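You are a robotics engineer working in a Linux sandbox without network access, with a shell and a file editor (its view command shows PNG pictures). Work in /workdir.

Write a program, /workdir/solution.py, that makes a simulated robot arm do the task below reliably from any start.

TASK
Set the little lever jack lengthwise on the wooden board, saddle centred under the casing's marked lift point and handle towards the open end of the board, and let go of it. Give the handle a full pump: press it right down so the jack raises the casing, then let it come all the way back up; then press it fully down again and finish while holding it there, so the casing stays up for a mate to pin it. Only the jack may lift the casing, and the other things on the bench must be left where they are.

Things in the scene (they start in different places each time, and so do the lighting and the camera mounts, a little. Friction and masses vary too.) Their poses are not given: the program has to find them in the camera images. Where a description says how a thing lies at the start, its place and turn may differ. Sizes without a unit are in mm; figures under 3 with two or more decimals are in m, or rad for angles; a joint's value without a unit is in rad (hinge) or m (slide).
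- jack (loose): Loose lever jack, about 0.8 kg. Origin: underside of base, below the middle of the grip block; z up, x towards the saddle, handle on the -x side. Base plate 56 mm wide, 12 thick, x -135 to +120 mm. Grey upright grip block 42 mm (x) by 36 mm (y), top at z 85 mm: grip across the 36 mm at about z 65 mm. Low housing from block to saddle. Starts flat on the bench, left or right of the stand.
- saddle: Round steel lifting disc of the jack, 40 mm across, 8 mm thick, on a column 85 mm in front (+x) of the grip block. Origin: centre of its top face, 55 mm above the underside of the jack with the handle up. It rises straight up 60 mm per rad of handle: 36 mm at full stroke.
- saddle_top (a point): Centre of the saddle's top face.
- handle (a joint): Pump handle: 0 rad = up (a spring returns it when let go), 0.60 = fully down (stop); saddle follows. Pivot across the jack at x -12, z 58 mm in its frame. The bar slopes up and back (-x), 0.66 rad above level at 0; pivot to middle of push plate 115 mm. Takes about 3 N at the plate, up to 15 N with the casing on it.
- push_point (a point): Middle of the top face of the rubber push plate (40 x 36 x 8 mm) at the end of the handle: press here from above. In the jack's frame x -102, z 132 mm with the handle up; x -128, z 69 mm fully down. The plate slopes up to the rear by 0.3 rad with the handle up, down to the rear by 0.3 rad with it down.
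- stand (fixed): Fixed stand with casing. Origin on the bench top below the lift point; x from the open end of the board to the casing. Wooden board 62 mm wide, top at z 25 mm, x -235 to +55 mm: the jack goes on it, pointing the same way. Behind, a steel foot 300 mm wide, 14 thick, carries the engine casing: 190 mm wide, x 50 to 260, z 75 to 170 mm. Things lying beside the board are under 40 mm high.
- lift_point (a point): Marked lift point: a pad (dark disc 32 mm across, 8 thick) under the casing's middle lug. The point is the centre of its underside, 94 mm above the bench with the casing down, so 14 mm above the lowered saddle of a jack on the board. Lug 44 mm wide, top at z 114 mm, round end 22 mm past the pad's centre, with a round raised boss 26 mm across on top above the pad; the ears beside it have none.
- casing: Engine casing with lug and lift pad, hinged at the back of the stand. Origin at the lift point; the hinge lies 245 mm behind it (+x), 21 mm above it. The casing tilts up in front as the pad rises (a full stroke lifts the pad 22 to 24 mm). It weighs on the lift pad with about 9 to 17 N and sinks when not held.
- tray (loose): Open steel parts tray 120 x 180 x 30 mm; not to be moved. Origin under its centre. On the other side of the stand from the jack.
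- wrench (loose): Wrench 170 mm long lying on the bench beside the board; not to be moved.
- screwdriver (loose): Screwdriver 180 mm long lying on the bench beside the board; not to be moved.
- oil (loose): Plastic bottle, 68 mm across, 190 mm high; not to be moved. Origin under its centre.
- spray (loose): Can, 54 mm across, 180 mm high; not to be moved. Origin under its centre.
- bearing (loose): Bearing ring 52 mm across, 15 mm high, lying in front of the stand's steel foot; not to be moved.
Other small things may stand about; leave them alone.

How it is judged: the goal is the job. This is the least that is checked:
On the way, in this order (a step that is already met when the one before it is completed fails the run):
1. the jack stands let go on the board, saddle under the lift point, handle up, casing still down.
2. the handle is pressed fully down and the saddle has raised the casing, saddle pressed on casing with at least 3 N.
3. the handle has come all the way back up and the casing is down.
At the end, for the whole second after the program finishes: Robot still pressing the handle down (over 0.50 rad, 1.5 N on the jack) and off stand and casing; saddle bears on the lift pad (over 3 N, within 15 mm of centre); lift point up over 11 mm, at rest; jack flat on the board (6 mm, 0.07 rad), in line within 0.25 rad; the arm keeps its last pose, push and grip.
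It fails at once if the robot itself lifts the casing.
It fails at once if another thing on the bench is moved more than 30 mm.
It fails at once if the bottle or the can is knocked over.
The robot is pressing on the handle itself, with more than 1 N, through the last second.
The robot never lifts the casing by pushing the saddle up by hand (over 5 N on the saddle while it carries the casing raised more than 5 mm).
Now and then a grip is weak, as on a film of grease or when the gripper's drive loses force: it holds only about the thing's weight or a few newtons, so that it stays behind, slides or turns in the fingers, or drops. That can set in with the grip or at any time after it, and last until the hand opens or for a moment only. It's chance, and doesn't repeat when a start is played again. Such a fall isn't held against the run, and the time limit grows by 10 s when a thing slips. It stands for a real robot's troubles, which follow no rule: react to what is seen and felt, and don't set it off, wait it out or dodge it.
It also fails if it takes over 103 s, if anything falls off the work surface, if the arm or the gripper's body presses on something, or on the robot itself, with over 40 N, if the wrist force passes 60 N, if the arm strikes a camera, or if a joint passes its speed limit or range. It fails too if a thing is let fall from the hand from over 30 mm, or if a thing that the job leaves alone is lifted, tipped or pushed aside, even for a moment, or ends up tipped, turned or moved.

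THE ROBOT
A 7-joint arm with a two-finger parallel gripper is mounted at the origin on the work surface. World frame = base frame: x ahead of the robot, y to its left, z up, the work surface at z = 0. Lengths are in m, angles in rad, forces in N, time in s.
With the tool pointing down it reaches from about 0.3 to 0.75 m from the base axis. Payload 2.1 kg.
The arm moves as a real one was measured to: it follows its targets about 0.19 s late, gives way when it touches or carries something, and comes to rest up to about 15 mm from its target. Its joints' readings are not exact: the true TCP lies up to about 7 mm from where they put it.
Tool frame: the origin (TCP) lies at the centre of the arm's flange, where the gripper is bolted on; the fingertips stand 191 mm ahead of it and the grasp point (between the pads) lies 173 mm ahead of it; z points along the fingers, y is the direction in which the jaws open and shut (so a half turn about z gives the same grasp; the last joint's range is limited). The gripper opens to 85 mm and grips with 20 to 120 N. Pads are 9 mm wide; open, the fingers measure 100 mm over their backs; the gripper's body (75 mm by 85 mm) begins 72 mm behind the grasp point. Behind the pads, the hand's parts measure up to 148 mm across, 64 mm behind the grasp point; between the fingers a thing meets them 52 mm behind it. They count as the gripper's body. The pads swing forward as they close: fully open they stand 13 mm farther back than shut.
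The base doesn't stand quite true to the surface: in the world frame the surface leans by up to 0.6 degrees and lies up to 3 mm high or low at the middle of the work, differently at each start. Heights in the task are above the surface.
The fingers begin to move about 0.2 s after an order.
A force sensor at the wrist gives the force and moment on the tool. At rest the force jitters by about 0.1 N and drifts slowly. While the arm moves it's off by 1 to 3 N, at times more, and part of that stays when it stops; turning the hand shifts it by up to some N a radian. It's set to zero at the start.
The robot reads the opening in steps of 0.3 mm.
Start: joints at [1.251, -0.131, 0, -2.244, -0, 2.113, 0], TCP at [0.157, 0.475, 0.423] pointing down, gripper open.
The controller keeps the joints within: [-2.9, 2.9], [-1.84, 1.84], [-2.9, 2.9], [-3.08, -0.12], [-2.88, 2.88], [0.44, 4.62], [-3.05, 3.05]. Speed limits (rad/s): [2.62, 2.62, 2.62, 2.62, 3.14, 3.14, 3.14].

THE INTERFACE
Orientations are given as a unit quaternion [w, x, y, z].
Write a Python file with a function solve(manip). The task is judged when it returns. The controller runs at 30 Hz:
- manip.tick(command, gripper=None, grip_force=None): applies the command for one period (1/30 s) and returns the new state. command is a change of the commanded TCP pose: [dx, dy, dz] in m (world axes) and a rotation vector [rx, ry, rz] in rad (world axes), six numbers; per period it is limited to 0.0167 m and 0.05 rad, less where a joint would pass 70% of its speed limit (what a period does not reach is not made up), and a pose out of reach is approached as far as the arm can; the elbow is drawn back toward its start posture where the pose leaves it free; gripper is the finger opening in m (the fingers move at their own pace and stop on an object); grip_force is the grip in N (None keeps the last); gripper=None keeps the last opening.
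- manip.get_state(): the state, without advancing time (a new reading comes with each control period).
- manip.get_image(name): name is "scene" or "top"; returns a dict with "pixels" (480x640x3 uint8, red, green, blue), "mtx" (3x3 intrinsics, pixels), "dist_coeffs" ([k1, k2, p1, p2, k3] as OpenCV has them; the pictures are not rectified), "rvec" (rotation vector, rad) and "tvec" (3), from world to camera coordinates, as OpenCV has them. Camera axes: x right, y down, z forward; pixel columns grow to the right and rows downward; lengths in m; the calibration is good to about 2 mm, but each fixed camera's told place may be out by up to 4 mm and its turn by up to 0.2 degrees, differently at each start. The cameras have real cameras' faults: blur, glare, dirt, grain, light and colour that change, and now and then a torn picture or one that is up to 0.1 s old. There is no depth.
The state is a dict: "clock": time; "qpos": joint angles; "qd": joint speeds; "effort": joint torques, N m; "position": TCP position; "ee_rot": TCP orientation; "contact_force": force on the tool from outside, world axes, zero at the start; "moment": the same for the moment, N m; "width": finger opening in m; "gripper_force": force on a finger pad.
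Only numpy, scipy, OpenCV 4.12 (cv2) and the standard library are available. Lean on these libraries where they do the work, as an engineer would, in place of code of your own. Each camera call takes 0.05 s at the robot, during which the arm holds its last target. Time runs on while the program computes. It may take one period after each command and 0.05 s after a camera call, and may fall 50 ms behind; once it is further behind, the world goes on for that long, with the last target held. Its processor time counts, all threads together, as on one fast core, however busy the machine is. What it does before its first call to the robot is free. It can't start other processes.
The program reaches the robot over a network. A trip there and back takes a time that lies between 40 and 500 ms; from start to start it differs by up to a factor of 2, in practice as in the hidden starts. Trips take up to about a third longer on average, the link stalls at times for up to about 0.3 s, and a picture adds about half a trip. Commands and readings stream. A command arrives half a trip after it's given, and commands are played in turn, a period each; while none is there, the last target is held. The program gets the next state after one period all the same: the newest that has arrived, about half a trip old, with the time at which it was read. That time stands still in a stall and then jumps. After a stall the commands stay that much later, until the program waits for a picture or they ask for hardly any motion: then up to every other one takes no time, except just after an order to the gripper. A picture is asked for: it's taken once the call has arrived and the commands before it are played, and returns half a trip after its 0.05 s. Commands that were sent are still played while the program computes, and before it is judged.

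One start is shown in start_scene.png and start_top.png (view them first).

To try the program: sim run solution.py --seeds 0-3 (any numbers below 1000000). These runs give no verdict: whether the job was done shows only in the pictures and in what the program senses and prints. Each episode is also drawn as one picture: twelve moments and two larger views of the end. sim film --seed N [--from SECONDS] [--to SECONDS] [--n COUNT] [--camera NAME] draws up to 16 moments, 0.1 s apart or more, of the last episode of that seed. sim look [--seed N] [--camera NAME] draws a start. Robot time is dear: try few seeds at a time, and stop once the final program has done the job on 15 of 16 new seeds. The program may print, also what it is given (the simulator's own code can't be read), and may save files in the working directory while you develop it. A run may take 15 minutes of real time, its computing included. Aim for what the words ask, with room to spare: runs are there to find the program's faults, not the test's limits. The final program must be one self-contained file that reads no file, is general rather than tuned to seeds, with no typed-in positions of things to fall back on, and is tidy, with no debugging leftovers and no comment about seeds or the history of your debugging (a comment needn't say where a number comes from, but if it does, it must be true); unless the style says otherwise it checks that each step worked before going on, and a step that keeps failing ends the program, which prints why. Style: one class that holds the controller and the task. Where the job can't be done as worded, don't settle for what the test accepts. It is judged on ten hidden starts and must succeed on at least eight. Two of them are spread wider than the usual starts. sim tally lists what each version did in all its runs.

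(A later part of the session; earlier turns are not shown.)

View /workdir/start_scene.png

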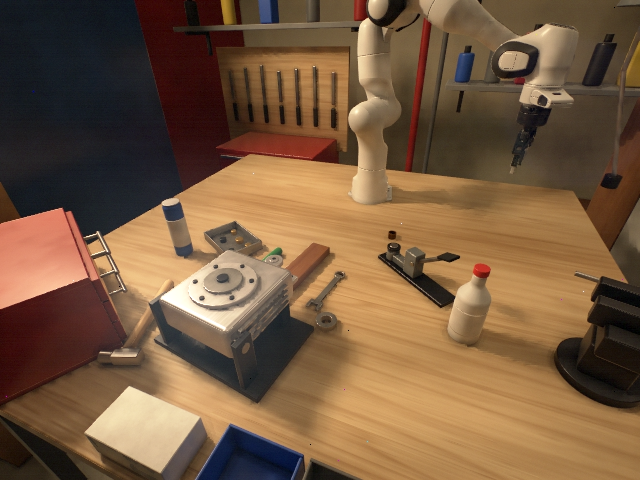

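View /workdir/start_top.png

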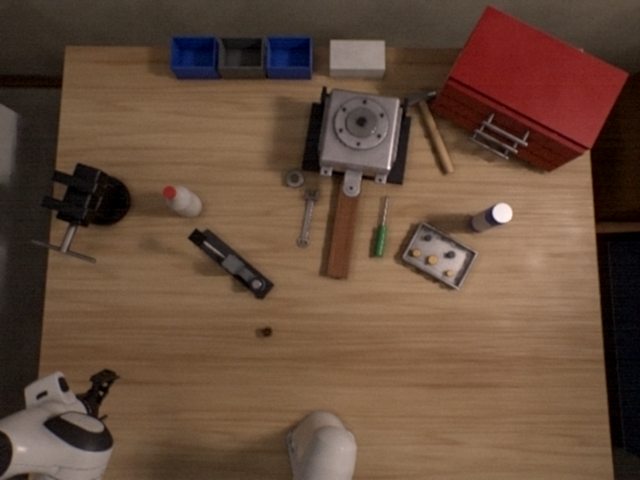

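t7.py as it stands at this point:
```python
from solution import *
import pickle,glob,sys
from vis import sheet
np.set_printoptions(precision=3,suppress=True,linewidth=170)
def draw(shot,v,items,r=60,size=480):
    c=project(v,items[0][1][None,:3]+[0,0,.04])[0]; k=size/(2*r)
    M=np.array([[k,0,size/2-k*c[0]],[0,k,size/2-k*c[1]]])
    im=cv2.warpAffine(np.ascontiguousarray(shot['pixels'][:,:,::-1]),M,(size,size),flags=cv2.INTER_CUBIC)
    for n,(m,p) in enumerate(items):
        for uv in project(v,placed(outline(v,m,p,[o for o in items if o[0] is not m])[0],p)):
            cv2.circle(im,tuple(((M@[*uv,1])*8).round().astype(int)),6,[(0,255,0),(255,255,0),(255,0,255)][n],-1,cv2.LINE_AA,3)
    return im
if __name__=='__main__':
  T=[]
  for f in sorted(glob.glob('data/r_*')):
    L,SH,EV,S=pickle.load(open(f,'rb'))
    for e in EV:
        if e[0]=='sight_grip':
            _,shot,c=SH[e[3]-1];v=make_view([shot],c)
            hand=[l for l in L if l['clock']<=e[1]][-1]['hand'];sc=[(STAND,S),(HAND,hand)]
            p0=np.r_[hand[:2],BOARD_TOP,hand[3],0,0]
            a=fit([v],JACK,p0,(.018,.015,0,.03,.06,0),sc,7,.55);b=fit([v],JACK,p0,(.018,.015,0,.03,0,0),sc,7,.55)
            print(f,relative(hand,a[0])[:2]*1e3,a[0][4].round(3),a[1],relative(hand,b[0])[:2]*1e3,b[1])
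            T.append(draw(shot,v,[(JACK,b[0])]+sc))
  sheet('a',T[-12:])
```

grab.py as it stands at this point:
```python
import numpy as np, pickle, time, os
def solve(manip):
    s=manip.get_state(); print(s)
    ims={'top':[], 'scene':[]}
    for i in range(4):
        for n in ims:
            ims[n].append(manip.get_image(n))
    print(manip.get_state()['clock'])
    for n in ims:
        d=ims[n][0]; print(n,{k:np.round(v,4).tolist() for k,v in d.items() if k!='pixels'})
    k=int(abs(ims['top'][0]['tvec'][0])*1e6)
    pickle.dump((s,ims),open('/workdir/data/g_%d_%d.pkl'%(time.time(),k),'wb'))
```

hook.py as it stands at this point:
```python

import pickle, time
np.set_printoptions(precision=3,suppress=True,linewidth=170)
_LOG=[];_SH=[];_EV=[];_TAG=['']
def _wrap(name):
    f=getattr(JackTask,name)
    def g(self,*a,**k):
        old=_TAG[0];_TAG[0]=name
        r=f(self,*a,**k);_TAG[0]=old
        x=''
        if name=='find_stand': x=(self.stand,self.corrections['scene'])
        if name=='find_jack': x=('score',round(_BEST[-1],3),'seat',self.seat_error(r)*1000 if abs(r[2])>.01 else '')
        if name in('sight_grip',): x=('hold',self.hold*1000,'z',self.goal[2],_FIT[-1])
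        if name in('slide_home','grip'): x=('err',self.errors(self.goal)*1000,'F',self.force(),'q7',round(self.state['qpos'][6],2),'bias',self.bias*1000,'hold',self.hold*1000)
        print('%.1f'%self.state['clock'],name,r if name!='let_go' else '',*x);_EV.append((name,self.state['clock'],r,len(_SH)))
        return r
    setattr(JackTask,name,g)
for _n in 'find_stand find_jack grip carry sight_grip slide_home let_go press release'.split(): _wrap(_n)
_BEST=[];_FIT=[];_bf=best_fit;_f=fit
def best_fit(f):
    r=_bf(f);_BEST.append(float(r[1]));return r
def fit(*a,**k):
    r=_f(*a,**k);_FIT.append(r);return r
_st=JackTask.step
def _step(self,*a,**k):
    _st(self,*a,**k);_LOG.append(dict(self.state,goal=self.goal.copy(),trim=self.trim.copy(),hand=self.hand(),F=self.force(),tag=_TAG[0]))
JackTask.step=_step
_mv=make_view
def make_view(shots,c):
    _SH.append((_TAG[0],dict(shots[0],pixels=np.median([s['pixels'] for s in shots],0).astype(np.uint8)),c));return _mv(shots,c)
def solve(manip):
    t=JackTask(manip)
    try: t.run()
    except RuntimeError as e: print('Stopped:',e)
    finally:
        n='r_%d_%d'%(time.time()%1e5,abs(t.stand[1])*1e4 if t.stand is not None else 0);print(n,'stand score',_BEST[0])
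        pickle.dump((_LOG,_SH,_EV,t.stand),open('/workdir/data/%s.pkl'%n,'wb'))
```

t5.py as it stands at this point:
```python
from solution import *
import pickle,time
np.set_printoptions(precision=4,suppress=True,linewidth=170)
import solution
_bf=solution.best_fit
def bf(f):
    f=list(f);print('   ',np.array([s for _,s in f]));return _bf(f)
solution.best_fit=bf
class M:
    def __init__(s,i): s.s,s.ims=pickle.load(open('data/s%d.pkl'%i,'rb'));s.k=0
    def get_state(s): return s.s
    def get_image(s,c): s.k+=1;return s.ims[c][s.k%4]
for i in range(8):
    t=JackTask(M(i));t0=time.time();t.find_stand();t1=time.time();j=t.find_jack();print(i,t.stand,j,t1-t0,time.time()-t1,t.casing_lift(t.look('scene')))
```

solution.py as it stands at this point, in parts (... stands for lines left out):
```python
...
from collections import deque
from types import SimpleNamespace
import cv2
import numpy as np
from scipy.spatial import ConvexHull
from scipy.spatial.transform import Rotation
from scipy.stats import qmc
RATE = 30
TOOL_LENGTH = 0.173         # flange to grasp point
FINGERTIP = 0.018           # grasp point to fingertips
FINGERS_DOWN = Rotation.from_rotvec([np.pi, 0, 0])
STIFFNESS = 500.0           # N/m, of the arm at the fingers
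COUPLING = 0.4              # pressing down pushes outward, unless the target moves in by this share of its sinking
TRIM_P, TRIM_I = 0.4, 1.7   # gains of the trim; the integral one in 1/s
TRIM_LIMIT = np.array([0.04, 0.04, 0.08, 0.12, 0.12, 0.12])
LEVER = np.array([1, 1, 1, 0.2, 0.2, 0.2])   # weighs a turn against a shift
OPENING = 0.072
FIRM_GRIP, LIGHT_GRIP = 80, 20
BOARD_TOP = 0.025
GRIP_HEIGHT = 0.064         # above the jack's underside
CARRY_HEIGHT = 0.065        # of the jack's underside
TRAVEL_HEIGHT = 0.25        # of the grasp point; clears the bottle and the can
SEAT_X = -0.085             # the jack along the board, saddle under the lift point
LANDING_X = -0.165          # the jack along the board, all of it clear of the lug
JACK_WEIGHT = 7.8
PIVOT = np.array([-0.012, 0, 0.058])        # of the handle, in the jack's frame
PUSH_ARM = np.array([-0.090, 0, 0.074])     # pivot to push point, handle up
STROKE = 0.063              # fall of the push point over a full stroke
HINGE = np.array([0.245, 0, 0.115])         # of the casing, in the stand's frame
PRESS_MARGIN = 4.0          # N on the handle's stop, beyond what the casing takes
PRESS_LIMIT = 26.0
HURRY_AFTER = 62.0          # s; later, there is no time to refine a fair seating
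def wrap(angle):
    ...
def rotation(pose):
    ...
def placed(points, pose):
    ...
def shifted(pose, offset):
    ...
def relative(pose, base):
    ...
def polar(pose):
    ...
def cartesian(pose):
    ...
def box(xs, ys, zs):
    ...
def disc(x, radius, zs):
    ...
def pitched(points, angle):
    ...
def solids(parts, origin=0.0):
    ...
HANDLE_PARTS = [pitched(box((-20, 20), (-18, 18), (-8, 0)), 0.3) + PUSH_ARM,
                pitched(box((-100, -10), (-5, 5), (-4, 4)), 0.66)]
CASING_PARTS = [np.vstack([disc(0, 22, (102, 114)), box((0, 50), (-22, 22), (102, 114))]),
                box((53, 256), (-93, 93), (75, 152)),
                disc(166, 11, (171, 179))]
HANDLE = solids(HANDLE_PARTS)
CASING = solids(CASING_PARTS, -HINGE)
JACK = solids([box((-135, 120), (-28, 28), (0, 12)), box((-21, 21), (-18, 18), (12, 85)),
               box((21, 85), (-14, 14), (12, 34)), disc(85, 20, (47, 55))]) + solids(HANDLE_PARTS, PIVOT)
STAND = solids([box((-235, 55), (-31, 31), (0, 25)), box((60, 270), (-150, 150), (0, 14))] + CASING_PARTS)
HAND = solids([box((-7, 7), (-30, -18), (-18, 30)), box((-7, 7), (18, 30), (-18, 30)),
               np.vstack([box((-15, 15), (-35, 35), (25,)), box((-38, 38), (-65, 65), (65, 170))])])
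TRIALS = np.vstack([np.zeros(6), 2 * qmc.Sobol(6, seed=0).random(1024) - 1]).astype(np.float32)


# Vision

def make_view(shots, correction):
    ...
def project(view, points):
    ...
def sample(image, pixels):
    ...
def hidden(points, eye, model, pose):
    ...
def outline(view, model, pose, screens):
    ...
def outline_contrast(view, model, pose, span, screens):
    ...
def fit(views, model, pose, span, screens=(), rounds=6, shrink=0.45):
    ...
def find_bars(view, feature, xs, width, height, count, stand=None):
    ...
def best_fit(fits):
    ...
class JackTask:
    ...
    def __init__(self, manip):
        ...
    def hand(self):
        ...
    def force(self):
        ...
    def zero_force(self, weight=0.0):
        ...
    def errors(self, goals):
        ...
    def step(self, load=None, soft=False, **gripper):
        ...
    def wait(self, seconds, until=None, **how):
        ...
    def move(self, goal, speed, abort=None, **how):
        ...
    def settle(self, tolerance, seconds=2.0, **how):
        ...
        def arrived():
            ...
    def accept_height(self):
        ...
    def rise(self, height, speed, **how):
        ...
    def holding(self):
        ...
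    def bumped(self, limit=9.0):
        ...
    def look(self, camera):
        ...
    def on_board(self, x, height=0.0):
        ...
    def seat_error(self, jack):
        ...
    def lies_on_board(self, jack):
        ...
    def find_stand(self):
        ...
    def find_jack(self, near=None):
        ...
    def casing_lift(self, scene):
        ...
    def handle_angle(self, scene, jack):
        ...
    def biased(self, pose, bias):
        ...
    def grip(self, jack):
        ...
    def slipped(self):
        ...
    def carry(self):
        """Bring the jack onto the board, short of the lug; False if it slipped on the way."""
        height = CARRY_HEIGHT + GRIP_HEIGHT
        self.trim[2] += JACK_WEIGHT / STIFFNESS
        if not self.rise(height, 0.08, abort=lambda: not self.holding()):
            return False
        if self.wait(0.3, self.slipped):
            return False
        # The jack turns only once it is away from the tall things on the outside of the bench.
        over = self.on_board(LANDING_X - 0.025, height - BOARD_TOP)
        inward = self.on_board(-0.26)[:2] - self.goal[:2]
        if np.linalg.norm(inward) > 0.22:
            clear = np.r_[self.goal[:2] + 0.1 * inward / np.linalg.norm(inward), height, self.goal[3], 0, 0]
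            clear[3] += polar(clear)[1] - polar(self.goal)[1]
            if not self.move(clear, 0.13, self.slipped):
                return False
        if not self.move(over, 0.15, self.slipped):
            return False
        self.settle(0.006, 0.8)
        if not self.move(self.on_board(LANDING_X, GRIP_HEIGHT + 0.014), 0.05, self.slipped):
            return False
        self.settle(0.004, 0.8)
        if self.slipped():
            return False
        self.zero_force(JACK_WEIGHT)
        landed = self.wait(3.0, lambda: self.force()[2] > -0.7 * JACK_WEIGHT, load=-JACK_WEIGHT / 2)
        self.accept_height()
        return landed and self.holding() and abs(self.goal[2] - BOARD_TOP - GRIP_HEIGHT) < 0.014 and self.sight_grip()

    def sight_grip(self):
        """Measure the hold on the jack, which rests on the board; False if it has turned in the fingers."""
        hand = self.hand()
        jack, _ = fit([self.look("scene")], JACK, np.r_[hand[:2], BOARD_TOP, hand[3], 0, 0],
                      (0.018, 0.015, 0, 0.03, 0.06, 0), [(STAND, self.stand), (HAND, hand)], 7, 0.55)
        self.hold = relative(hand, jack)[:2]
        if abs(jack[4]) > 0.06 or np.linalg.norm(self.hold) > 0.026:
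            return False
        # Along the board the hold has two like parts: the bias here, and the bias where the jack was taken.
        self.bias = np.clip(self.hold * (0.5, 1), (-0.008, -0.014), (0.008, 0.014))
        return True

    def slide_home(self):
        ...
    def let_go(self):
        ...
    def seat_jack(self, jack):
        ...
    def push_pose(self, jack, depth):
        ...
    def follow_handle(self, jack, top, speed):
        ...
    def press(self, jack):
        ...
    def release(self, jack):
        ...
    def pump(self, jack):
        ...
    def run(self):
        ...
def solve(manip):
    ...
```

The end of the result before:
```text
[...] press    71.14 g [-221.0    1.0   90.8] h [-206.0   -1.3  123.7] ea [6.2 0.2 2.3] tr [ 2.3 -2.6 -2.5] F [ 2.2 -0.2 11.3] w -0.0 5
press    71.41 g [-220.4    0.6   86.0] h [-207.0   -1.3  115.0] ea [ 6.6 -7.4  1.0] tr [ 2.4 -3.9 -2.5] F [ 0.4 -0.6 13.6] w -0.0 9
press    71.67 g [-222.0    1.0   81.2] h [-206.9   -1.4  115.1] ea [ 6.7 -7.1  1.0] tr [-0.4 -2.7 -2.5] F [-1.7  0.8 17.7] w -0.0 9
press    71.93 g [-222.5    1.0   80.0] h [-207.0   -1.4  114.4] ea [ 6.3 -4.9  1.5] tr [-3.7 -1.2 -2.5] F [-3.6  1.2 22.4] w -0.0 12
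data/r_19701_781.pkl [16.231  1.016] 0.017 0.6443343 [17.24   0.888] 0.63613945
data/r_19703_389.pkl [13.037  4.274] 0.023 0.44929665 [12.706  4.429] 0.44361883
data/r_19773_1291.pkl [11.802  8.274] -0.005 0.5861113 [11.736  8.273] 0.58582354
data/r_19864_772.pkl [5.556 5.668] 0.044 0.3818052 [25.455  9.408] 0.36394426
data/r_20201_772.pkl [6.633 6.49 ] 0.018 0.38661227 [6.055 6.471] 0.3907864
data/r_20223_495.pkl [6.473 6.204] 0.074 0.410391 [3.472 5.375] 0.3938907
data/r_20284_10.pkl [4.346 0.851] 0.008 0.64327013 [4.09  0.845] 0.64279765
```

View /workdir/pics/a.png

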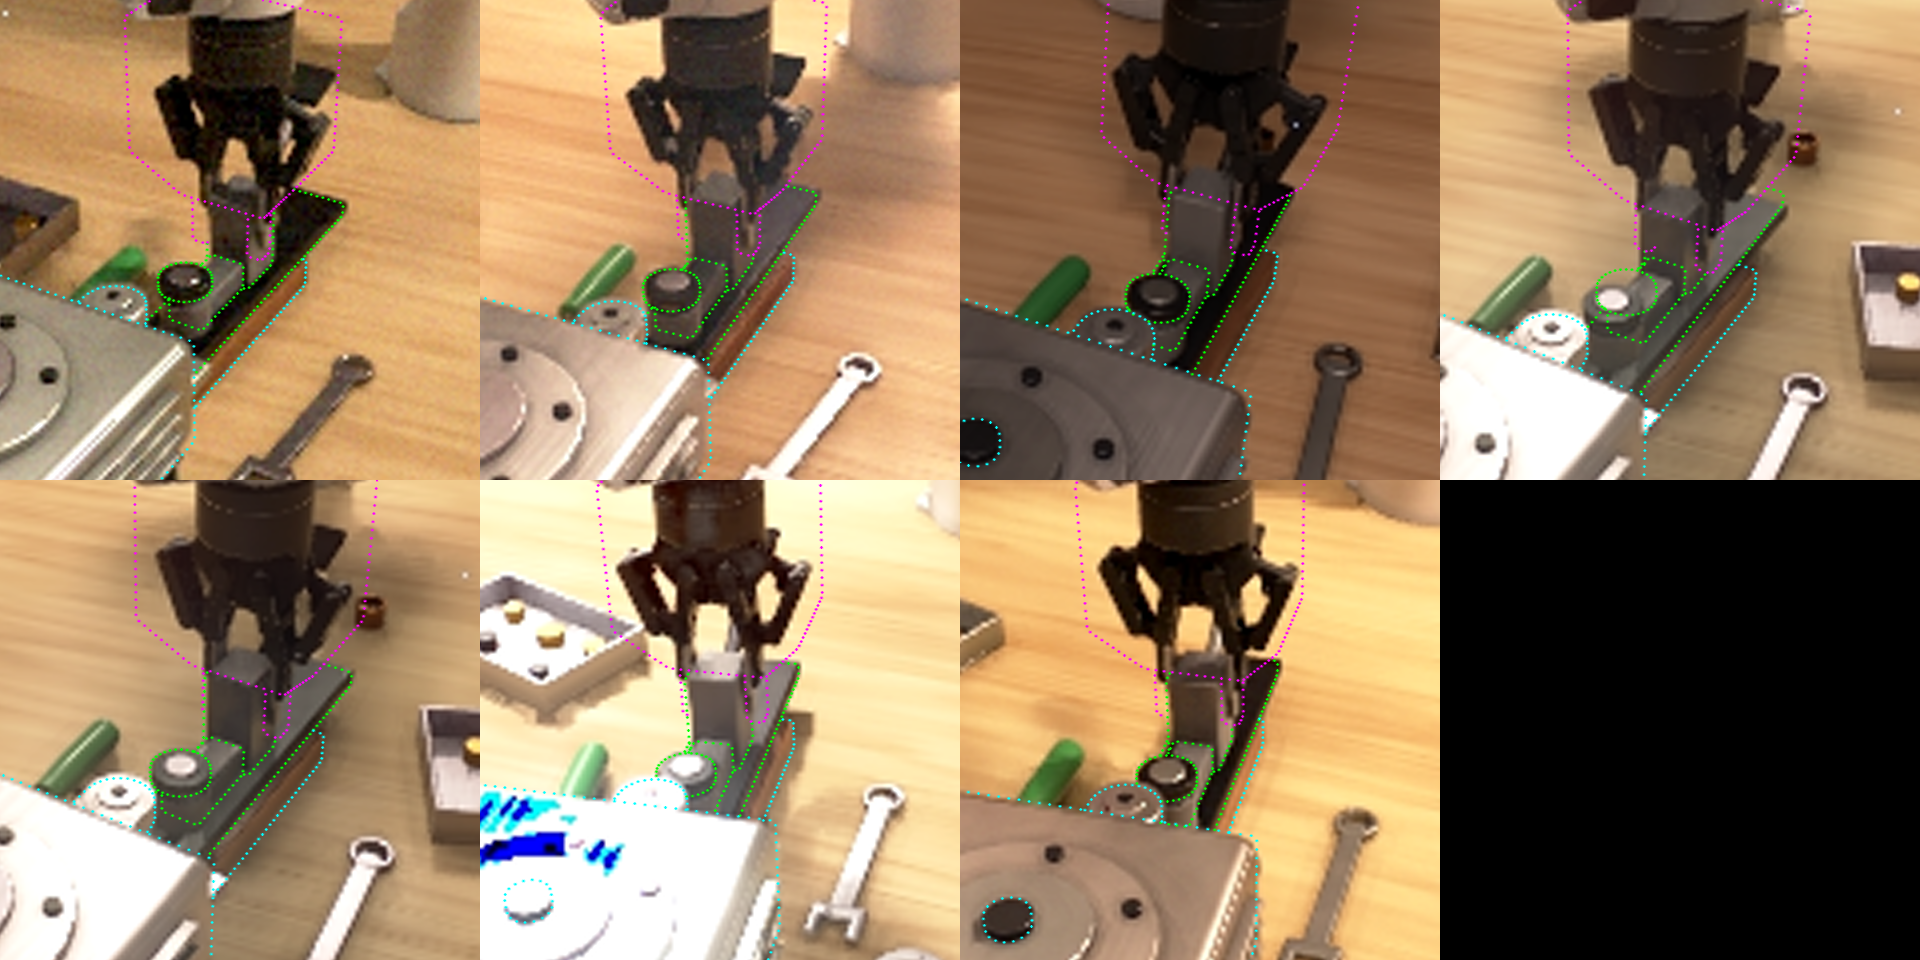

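```bash
cd /workdir; python3 - <<'E'
s=open('solution.py').read()
def rep(a,b,n=1):
    global s
    assert s.count(a)==n,(a,s.count(a))
    s=s.replace(a,b)
rep("""HAND = solids([box((-7, 7), (-30, -18), (-18, 30)), box((-7, 7), (18, 30), (-18, 30)),
               np.vstack([box((-15, 15), (-35, 35), (25,)), box((-38, 38), (-65, 65), (65, 170))])])""",
"""HAND = solids([box((-7, 7), (-30, -18), (-18, 45)), box((-7, 7), (18, 30), (-18, 45)),
               np.vstack([box((-12, 12), (-45, 45), (40,)), box((-38, 38), (-65, 65), (75, 170))])])""")
a=s.index("        hand = self.hand()\n        jack, _ = fit([self.look");b=s.index("        self.hold = relative(hand, jack)[:2]")
s=s[:a]+'''        hand = self.hand()
        views, screens = [self.look("scene")], [(STAND, self.stand), (HAND, hand)]
        guess = np.r_[hand[:2], BOARD_TOP + 0.001, hand[3], 0, 0]
        jack, _ = best_fit(fit(views, JACK, shifted(guess, [x, y, 0]), (0.006, 0.006, 0, 0.02, 0, 0), screens, 4, 0.55)
                           for x in (-0.013, 0, 0.013) for y in (-0.006, 0.006))
        pitch = fit(views, JACK, jack, (0.004, 0.002, 0.004, 0, 0.08, 0), screens, 4, 0.6)[0][4]
'''+s[b:]
rep("if abs(jack[4]) > 0.06 or","if abs(pitch) > 0.1 or")
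open('solution.py','w').write(s)
E
cat > t8.py <<'E'
from t7 import *
import solution
class M:
    def get_state(s): return s.st
    def get_image(s,c): return s.shot
for f in sorted(glob.glob('data/r_*')):
    L,SH,EV,S=pickle.load(open(f,'rb'))
    for e in EV:
        if e[0]=='sight_grip':
            m=M();_,m.shot,c=SH[e[3]-1];m.st=[l for l in L if l['clock']<=e[1]][-1]
            t=JackTask(m);t.stand=S;t.corrections['scene']=c
            print(f,t.sight_grip(),t.hold*1e3)
E
python3 t8.py
cat > grab.py <<'E'
import numpy as np, pickle, time
def solve(manip):
    s=manip.get_state()
    ims={n:[manip.get_image(n) for i in range(3)] for n in ('top','scene')}
    k='g_%d'%int(abs(ims['top'][0]['tvec'][0])*1e8); print(k)
    pickle.dump((s,ims),open('/workdir/data/%s.pkl'%k,'wb'))
E
sim run grab.py --seeds 100-123 > g.txt; python3 - <<'E'
import re,os
for a,b in re.findall(r'seed (\d+): ran.*?(g_\d+)',open('/workdir/g.txt').read(),re.S): os.rename('/workdir/data/%s.pkl'%b,'/workdir/data/s%s.pkl'%a)
E
cat > t5.py <<'E'
from t7 import *
import solution
SC=[]
_bf=solution.best_fit
def bf(f):
    f=list(f);SC.append(np.array([s for _,s in f]));return _bf(f)
solution.best_fit=bf
class M:
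    def __init__(s,i): s.s,s.ims=pickle.load(open('data/s%d.pkl'%i,'rb'));s.k=0
    def get_state(s): return s.s
    def get_image(s,c): s.k+=1;return s.ims[c][s.k%3]
T=[]
for i in range(100,124):
    m=M(i);t=JackTask(m);SC.clear()
    try: t.find_stand();j=t.find_jack()
    except RuntimeError as e: print(i,e,SC);continue
    print(i,t.stand[[0,1,3]],j,'rel %.2f'%wrap(j[3]-polar(j)[1]),SC[0].max().round(2),SC[1],t.corrections['scene'][:4])
    v=t.look('top');im=m.ims['top'][0]['pixels'][:,:,::-1].copy()
    for mo,p in((STAND,t.stand),(JACK,j)):
        for u in project(v,placed(outline(v,mo,p,[])[0],p)).round().astype(int): im[u[1],u[0]]=(0,255,0)
    im=im[60:380,80:560].copy();cv2.putText(im,str(i),(5,310),0,.6,(0,0,255),2);T.append(im)
sheet('a',T)
E
OPENBLAS_NUM_THREADS=1 python3 t5.py
```

View /workdir/pics/a.png

```text
data/r_19701_781.pkl True [16.658  0.233]
data/r_19703_389.pkl True [12.016  3.613]
data/r_19773_1291.pkl True [10.437  7.988]
data/r_19864_772.pkl True [5.633 5.857]
data/r_20201_772.pkl True [5.284 5.89 ]
data/r_20223_495.pkl True [6.404 6.377]
data/r_20284_10.pkl True [2.691 0.371]
100 [ 0.649  0.009 -0.23 ] [ 0.504  0.273  0.    -3.157  0.     0.   ] rel 2.63 0.42 [0.452 0.325 0.202] [-0.001  0.    -0.005  0.004]
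101 [ 0.693 -0.081  0.052] [ 0.469 -0.367  0.    -2.712  0.     0.   ] rel -2.05 0.45 [0.445 0.308 0.178] [-0.002  0.005 -0.01  -0.015]
102 [ 0.619  0.028 -0.097] [ 0.528 -0.314  0.    -1.893  0.     0.   ] rel -1.36 0.45 [0.48  0.332 0.199] [-0.012 -0.005 -0.01  -0.005]
103 the stand is not to be seen [array([0.127, 0.145, 0.178, 0.147, 0.225, 0.17 ], dtype=float32), array([0.127, 0.145, 0.178, 0.147, 0.225, 0.17 ], dtype=float32), array([0.127, 0.145, 0.178, 0.147, 0.225, 0.17 ], dtype=float32)]
104 [ 0.674 -0.012 -0.184] [0.425 0.314 0.    2.351 0.    0.   ] rel 1.72 0.43 [0.525 0.341 0.287] [ 0.002 -0.003 -0.009  0.   ]
105 [ 0.706  0.152 -0.006] [ 0.418 -0.34   0.    -2.103  0.     0.   ] rel -1.42 0.37 [0.538 0.364 0.539] [-0.008 -0.018  0.002  0.012]
106 [ 0.644 -0.037 -0.02 ] [0.593 0.227 0.    0.796 0.    0.   ] rel 0.43 0.44 [0.534 0.374 0.29 ] [-0.005 -0.002 -0.004  0.004]
107 [ 0.719 -0.006  0.118] [ 0.434 -0.372  0.    -1.238  0.     0.   ] rel -0.53 0.48 [0.574 0.351 0.354] [ 0.001  0.001 -0.009  0.001]
108 the stand is not to be seen [array([0.131, 0.112, 0.127, 0.095, 0.081, 0.129], dtype=float32), array([0.131, 0.112, 0.127, 0.095, 0.081, 0.129], dtype=float32), array([0.131, 0.112, 0.127, 0.095, 0.081, 0.129], dtype=float32)]
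109 [ 0.692 -0.052 -0.077] [0.422 0.209 0.    1.817 0.    0.   ] rel 1.36 0.43 [0.562 0.357 0.332] [-0.002  0.014 -0.001 -0.008]
110 [0.604 0.003 0.01 ] [0.531 0.317 0.    1.403 0.    0.   ] rel 0.86 0.41 [0.529 0.337 0.27 ] [-0.001  0.011 -0.011 -0.019]
111 [ 0.54  -0.107  0.086] [0.553 0.241 0.    2.086 0.    0.   ] rel 1.68 0.45 [0.572 0.362 0.291] [-0.01   0.005 -0.008 -0.007]
112 [ 0.662  0.039 -0.236] [0.511 0.293 0.    0.987 0.    0.   ] rel 0.47 0.35 [0.527 0.358 0.357] [ 0.    -0.004 -0.008 -0.005]
113 [0.618 0.032 0.047] [ 0.449 -0.31   0.    -2.121  0.     0.   ] rel -1.52 0.41 [0.503 0.334 0.503] [-0.011 -0.007 -0.005  0.005]
114 [ 0.643 -0.096  0.097] [ 0.453  0.391  0.    -0.181  0.     0.   ] rel -0.89 0.44 [0.41  0.343 0.189] [-0.004  0.003 -0.005  0.003]
115 [ 0.694 -0.076  0.162] [ 0.42  -0.305  0.    -2.037  0.     0.   ] rel -1.41 0.32 [0.481 0.323 0.16 ] [-0.001 -0.008 -0.009 -0.001]
116 [0.53  0.151 0.222] [ 0.46  -0.414  0.    -0.409  0.     0.   ] rel 0.32 0.31 [0.474 0.287 0.205] [-0.002 -0.006 -0.002  0.005]
117 [ 0.652 -0.    -0.068] [ 0.385 -0.276  0.    -2.76   0.     0.   ] rel -2.14 0.43 [0.541 0.38  0.203] [-0.009 -0.006 -0.009 -0.005]
118 [ 0.591  0.15  -0.153] [ 0.532 -0.292  0.     0.279  0.     0.   ] rel 0.78 0.33 [0.492 0.336 0.283] [-0.004 -0.014 -0.008  0.012]
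119 [ 0.624 -0.014 -0.193] [0.514 0.282 0.    0.06  0.    0.   ] rel -0.44 0.42 [0.386 0.319 0.181] [-0.004 -0.021 -0.005  0.016]
120 [ 0.652 -0.087  0.071] [0.512 0.363 0.    1.74  0.    0.   ] rel 1.12 0.38 [0.508 0.331 0.268] [-0.002 -0.005 -0.006  0.008]
121 [0.668 0.048 0.044] [ 0.385 -0.357  0.     1.812  0.     0.   ] rel 2.56 0.43 [0.545 0.545 0.37 ] [-0.001  0.012 -0.006 -0.006]
122 the stand is not to be seen [array([0.117, 0.138, 0.204, 0.104, 0.187, 0.091], dtype=float32), array([0.117, 0.138, 0.204, 0.104, 0.187, 0.091], dtype=float32), array([0.117, 0.138, 0.204, 0.104, 0.187, 0.091], dtype=float32)]
123 the stand is not to be seen [array([0.155, 0.132, 0.157, 0.118, 0.134, 0.12 ], dtype=float32), array([0.155, 0.132, 0.157, 0.118, 0.134, 0.12 ], dtype=float32), array([0.155, 0.132, 0.157, 0.118, 0.134, 0.12 ], dtype=float32)]
```

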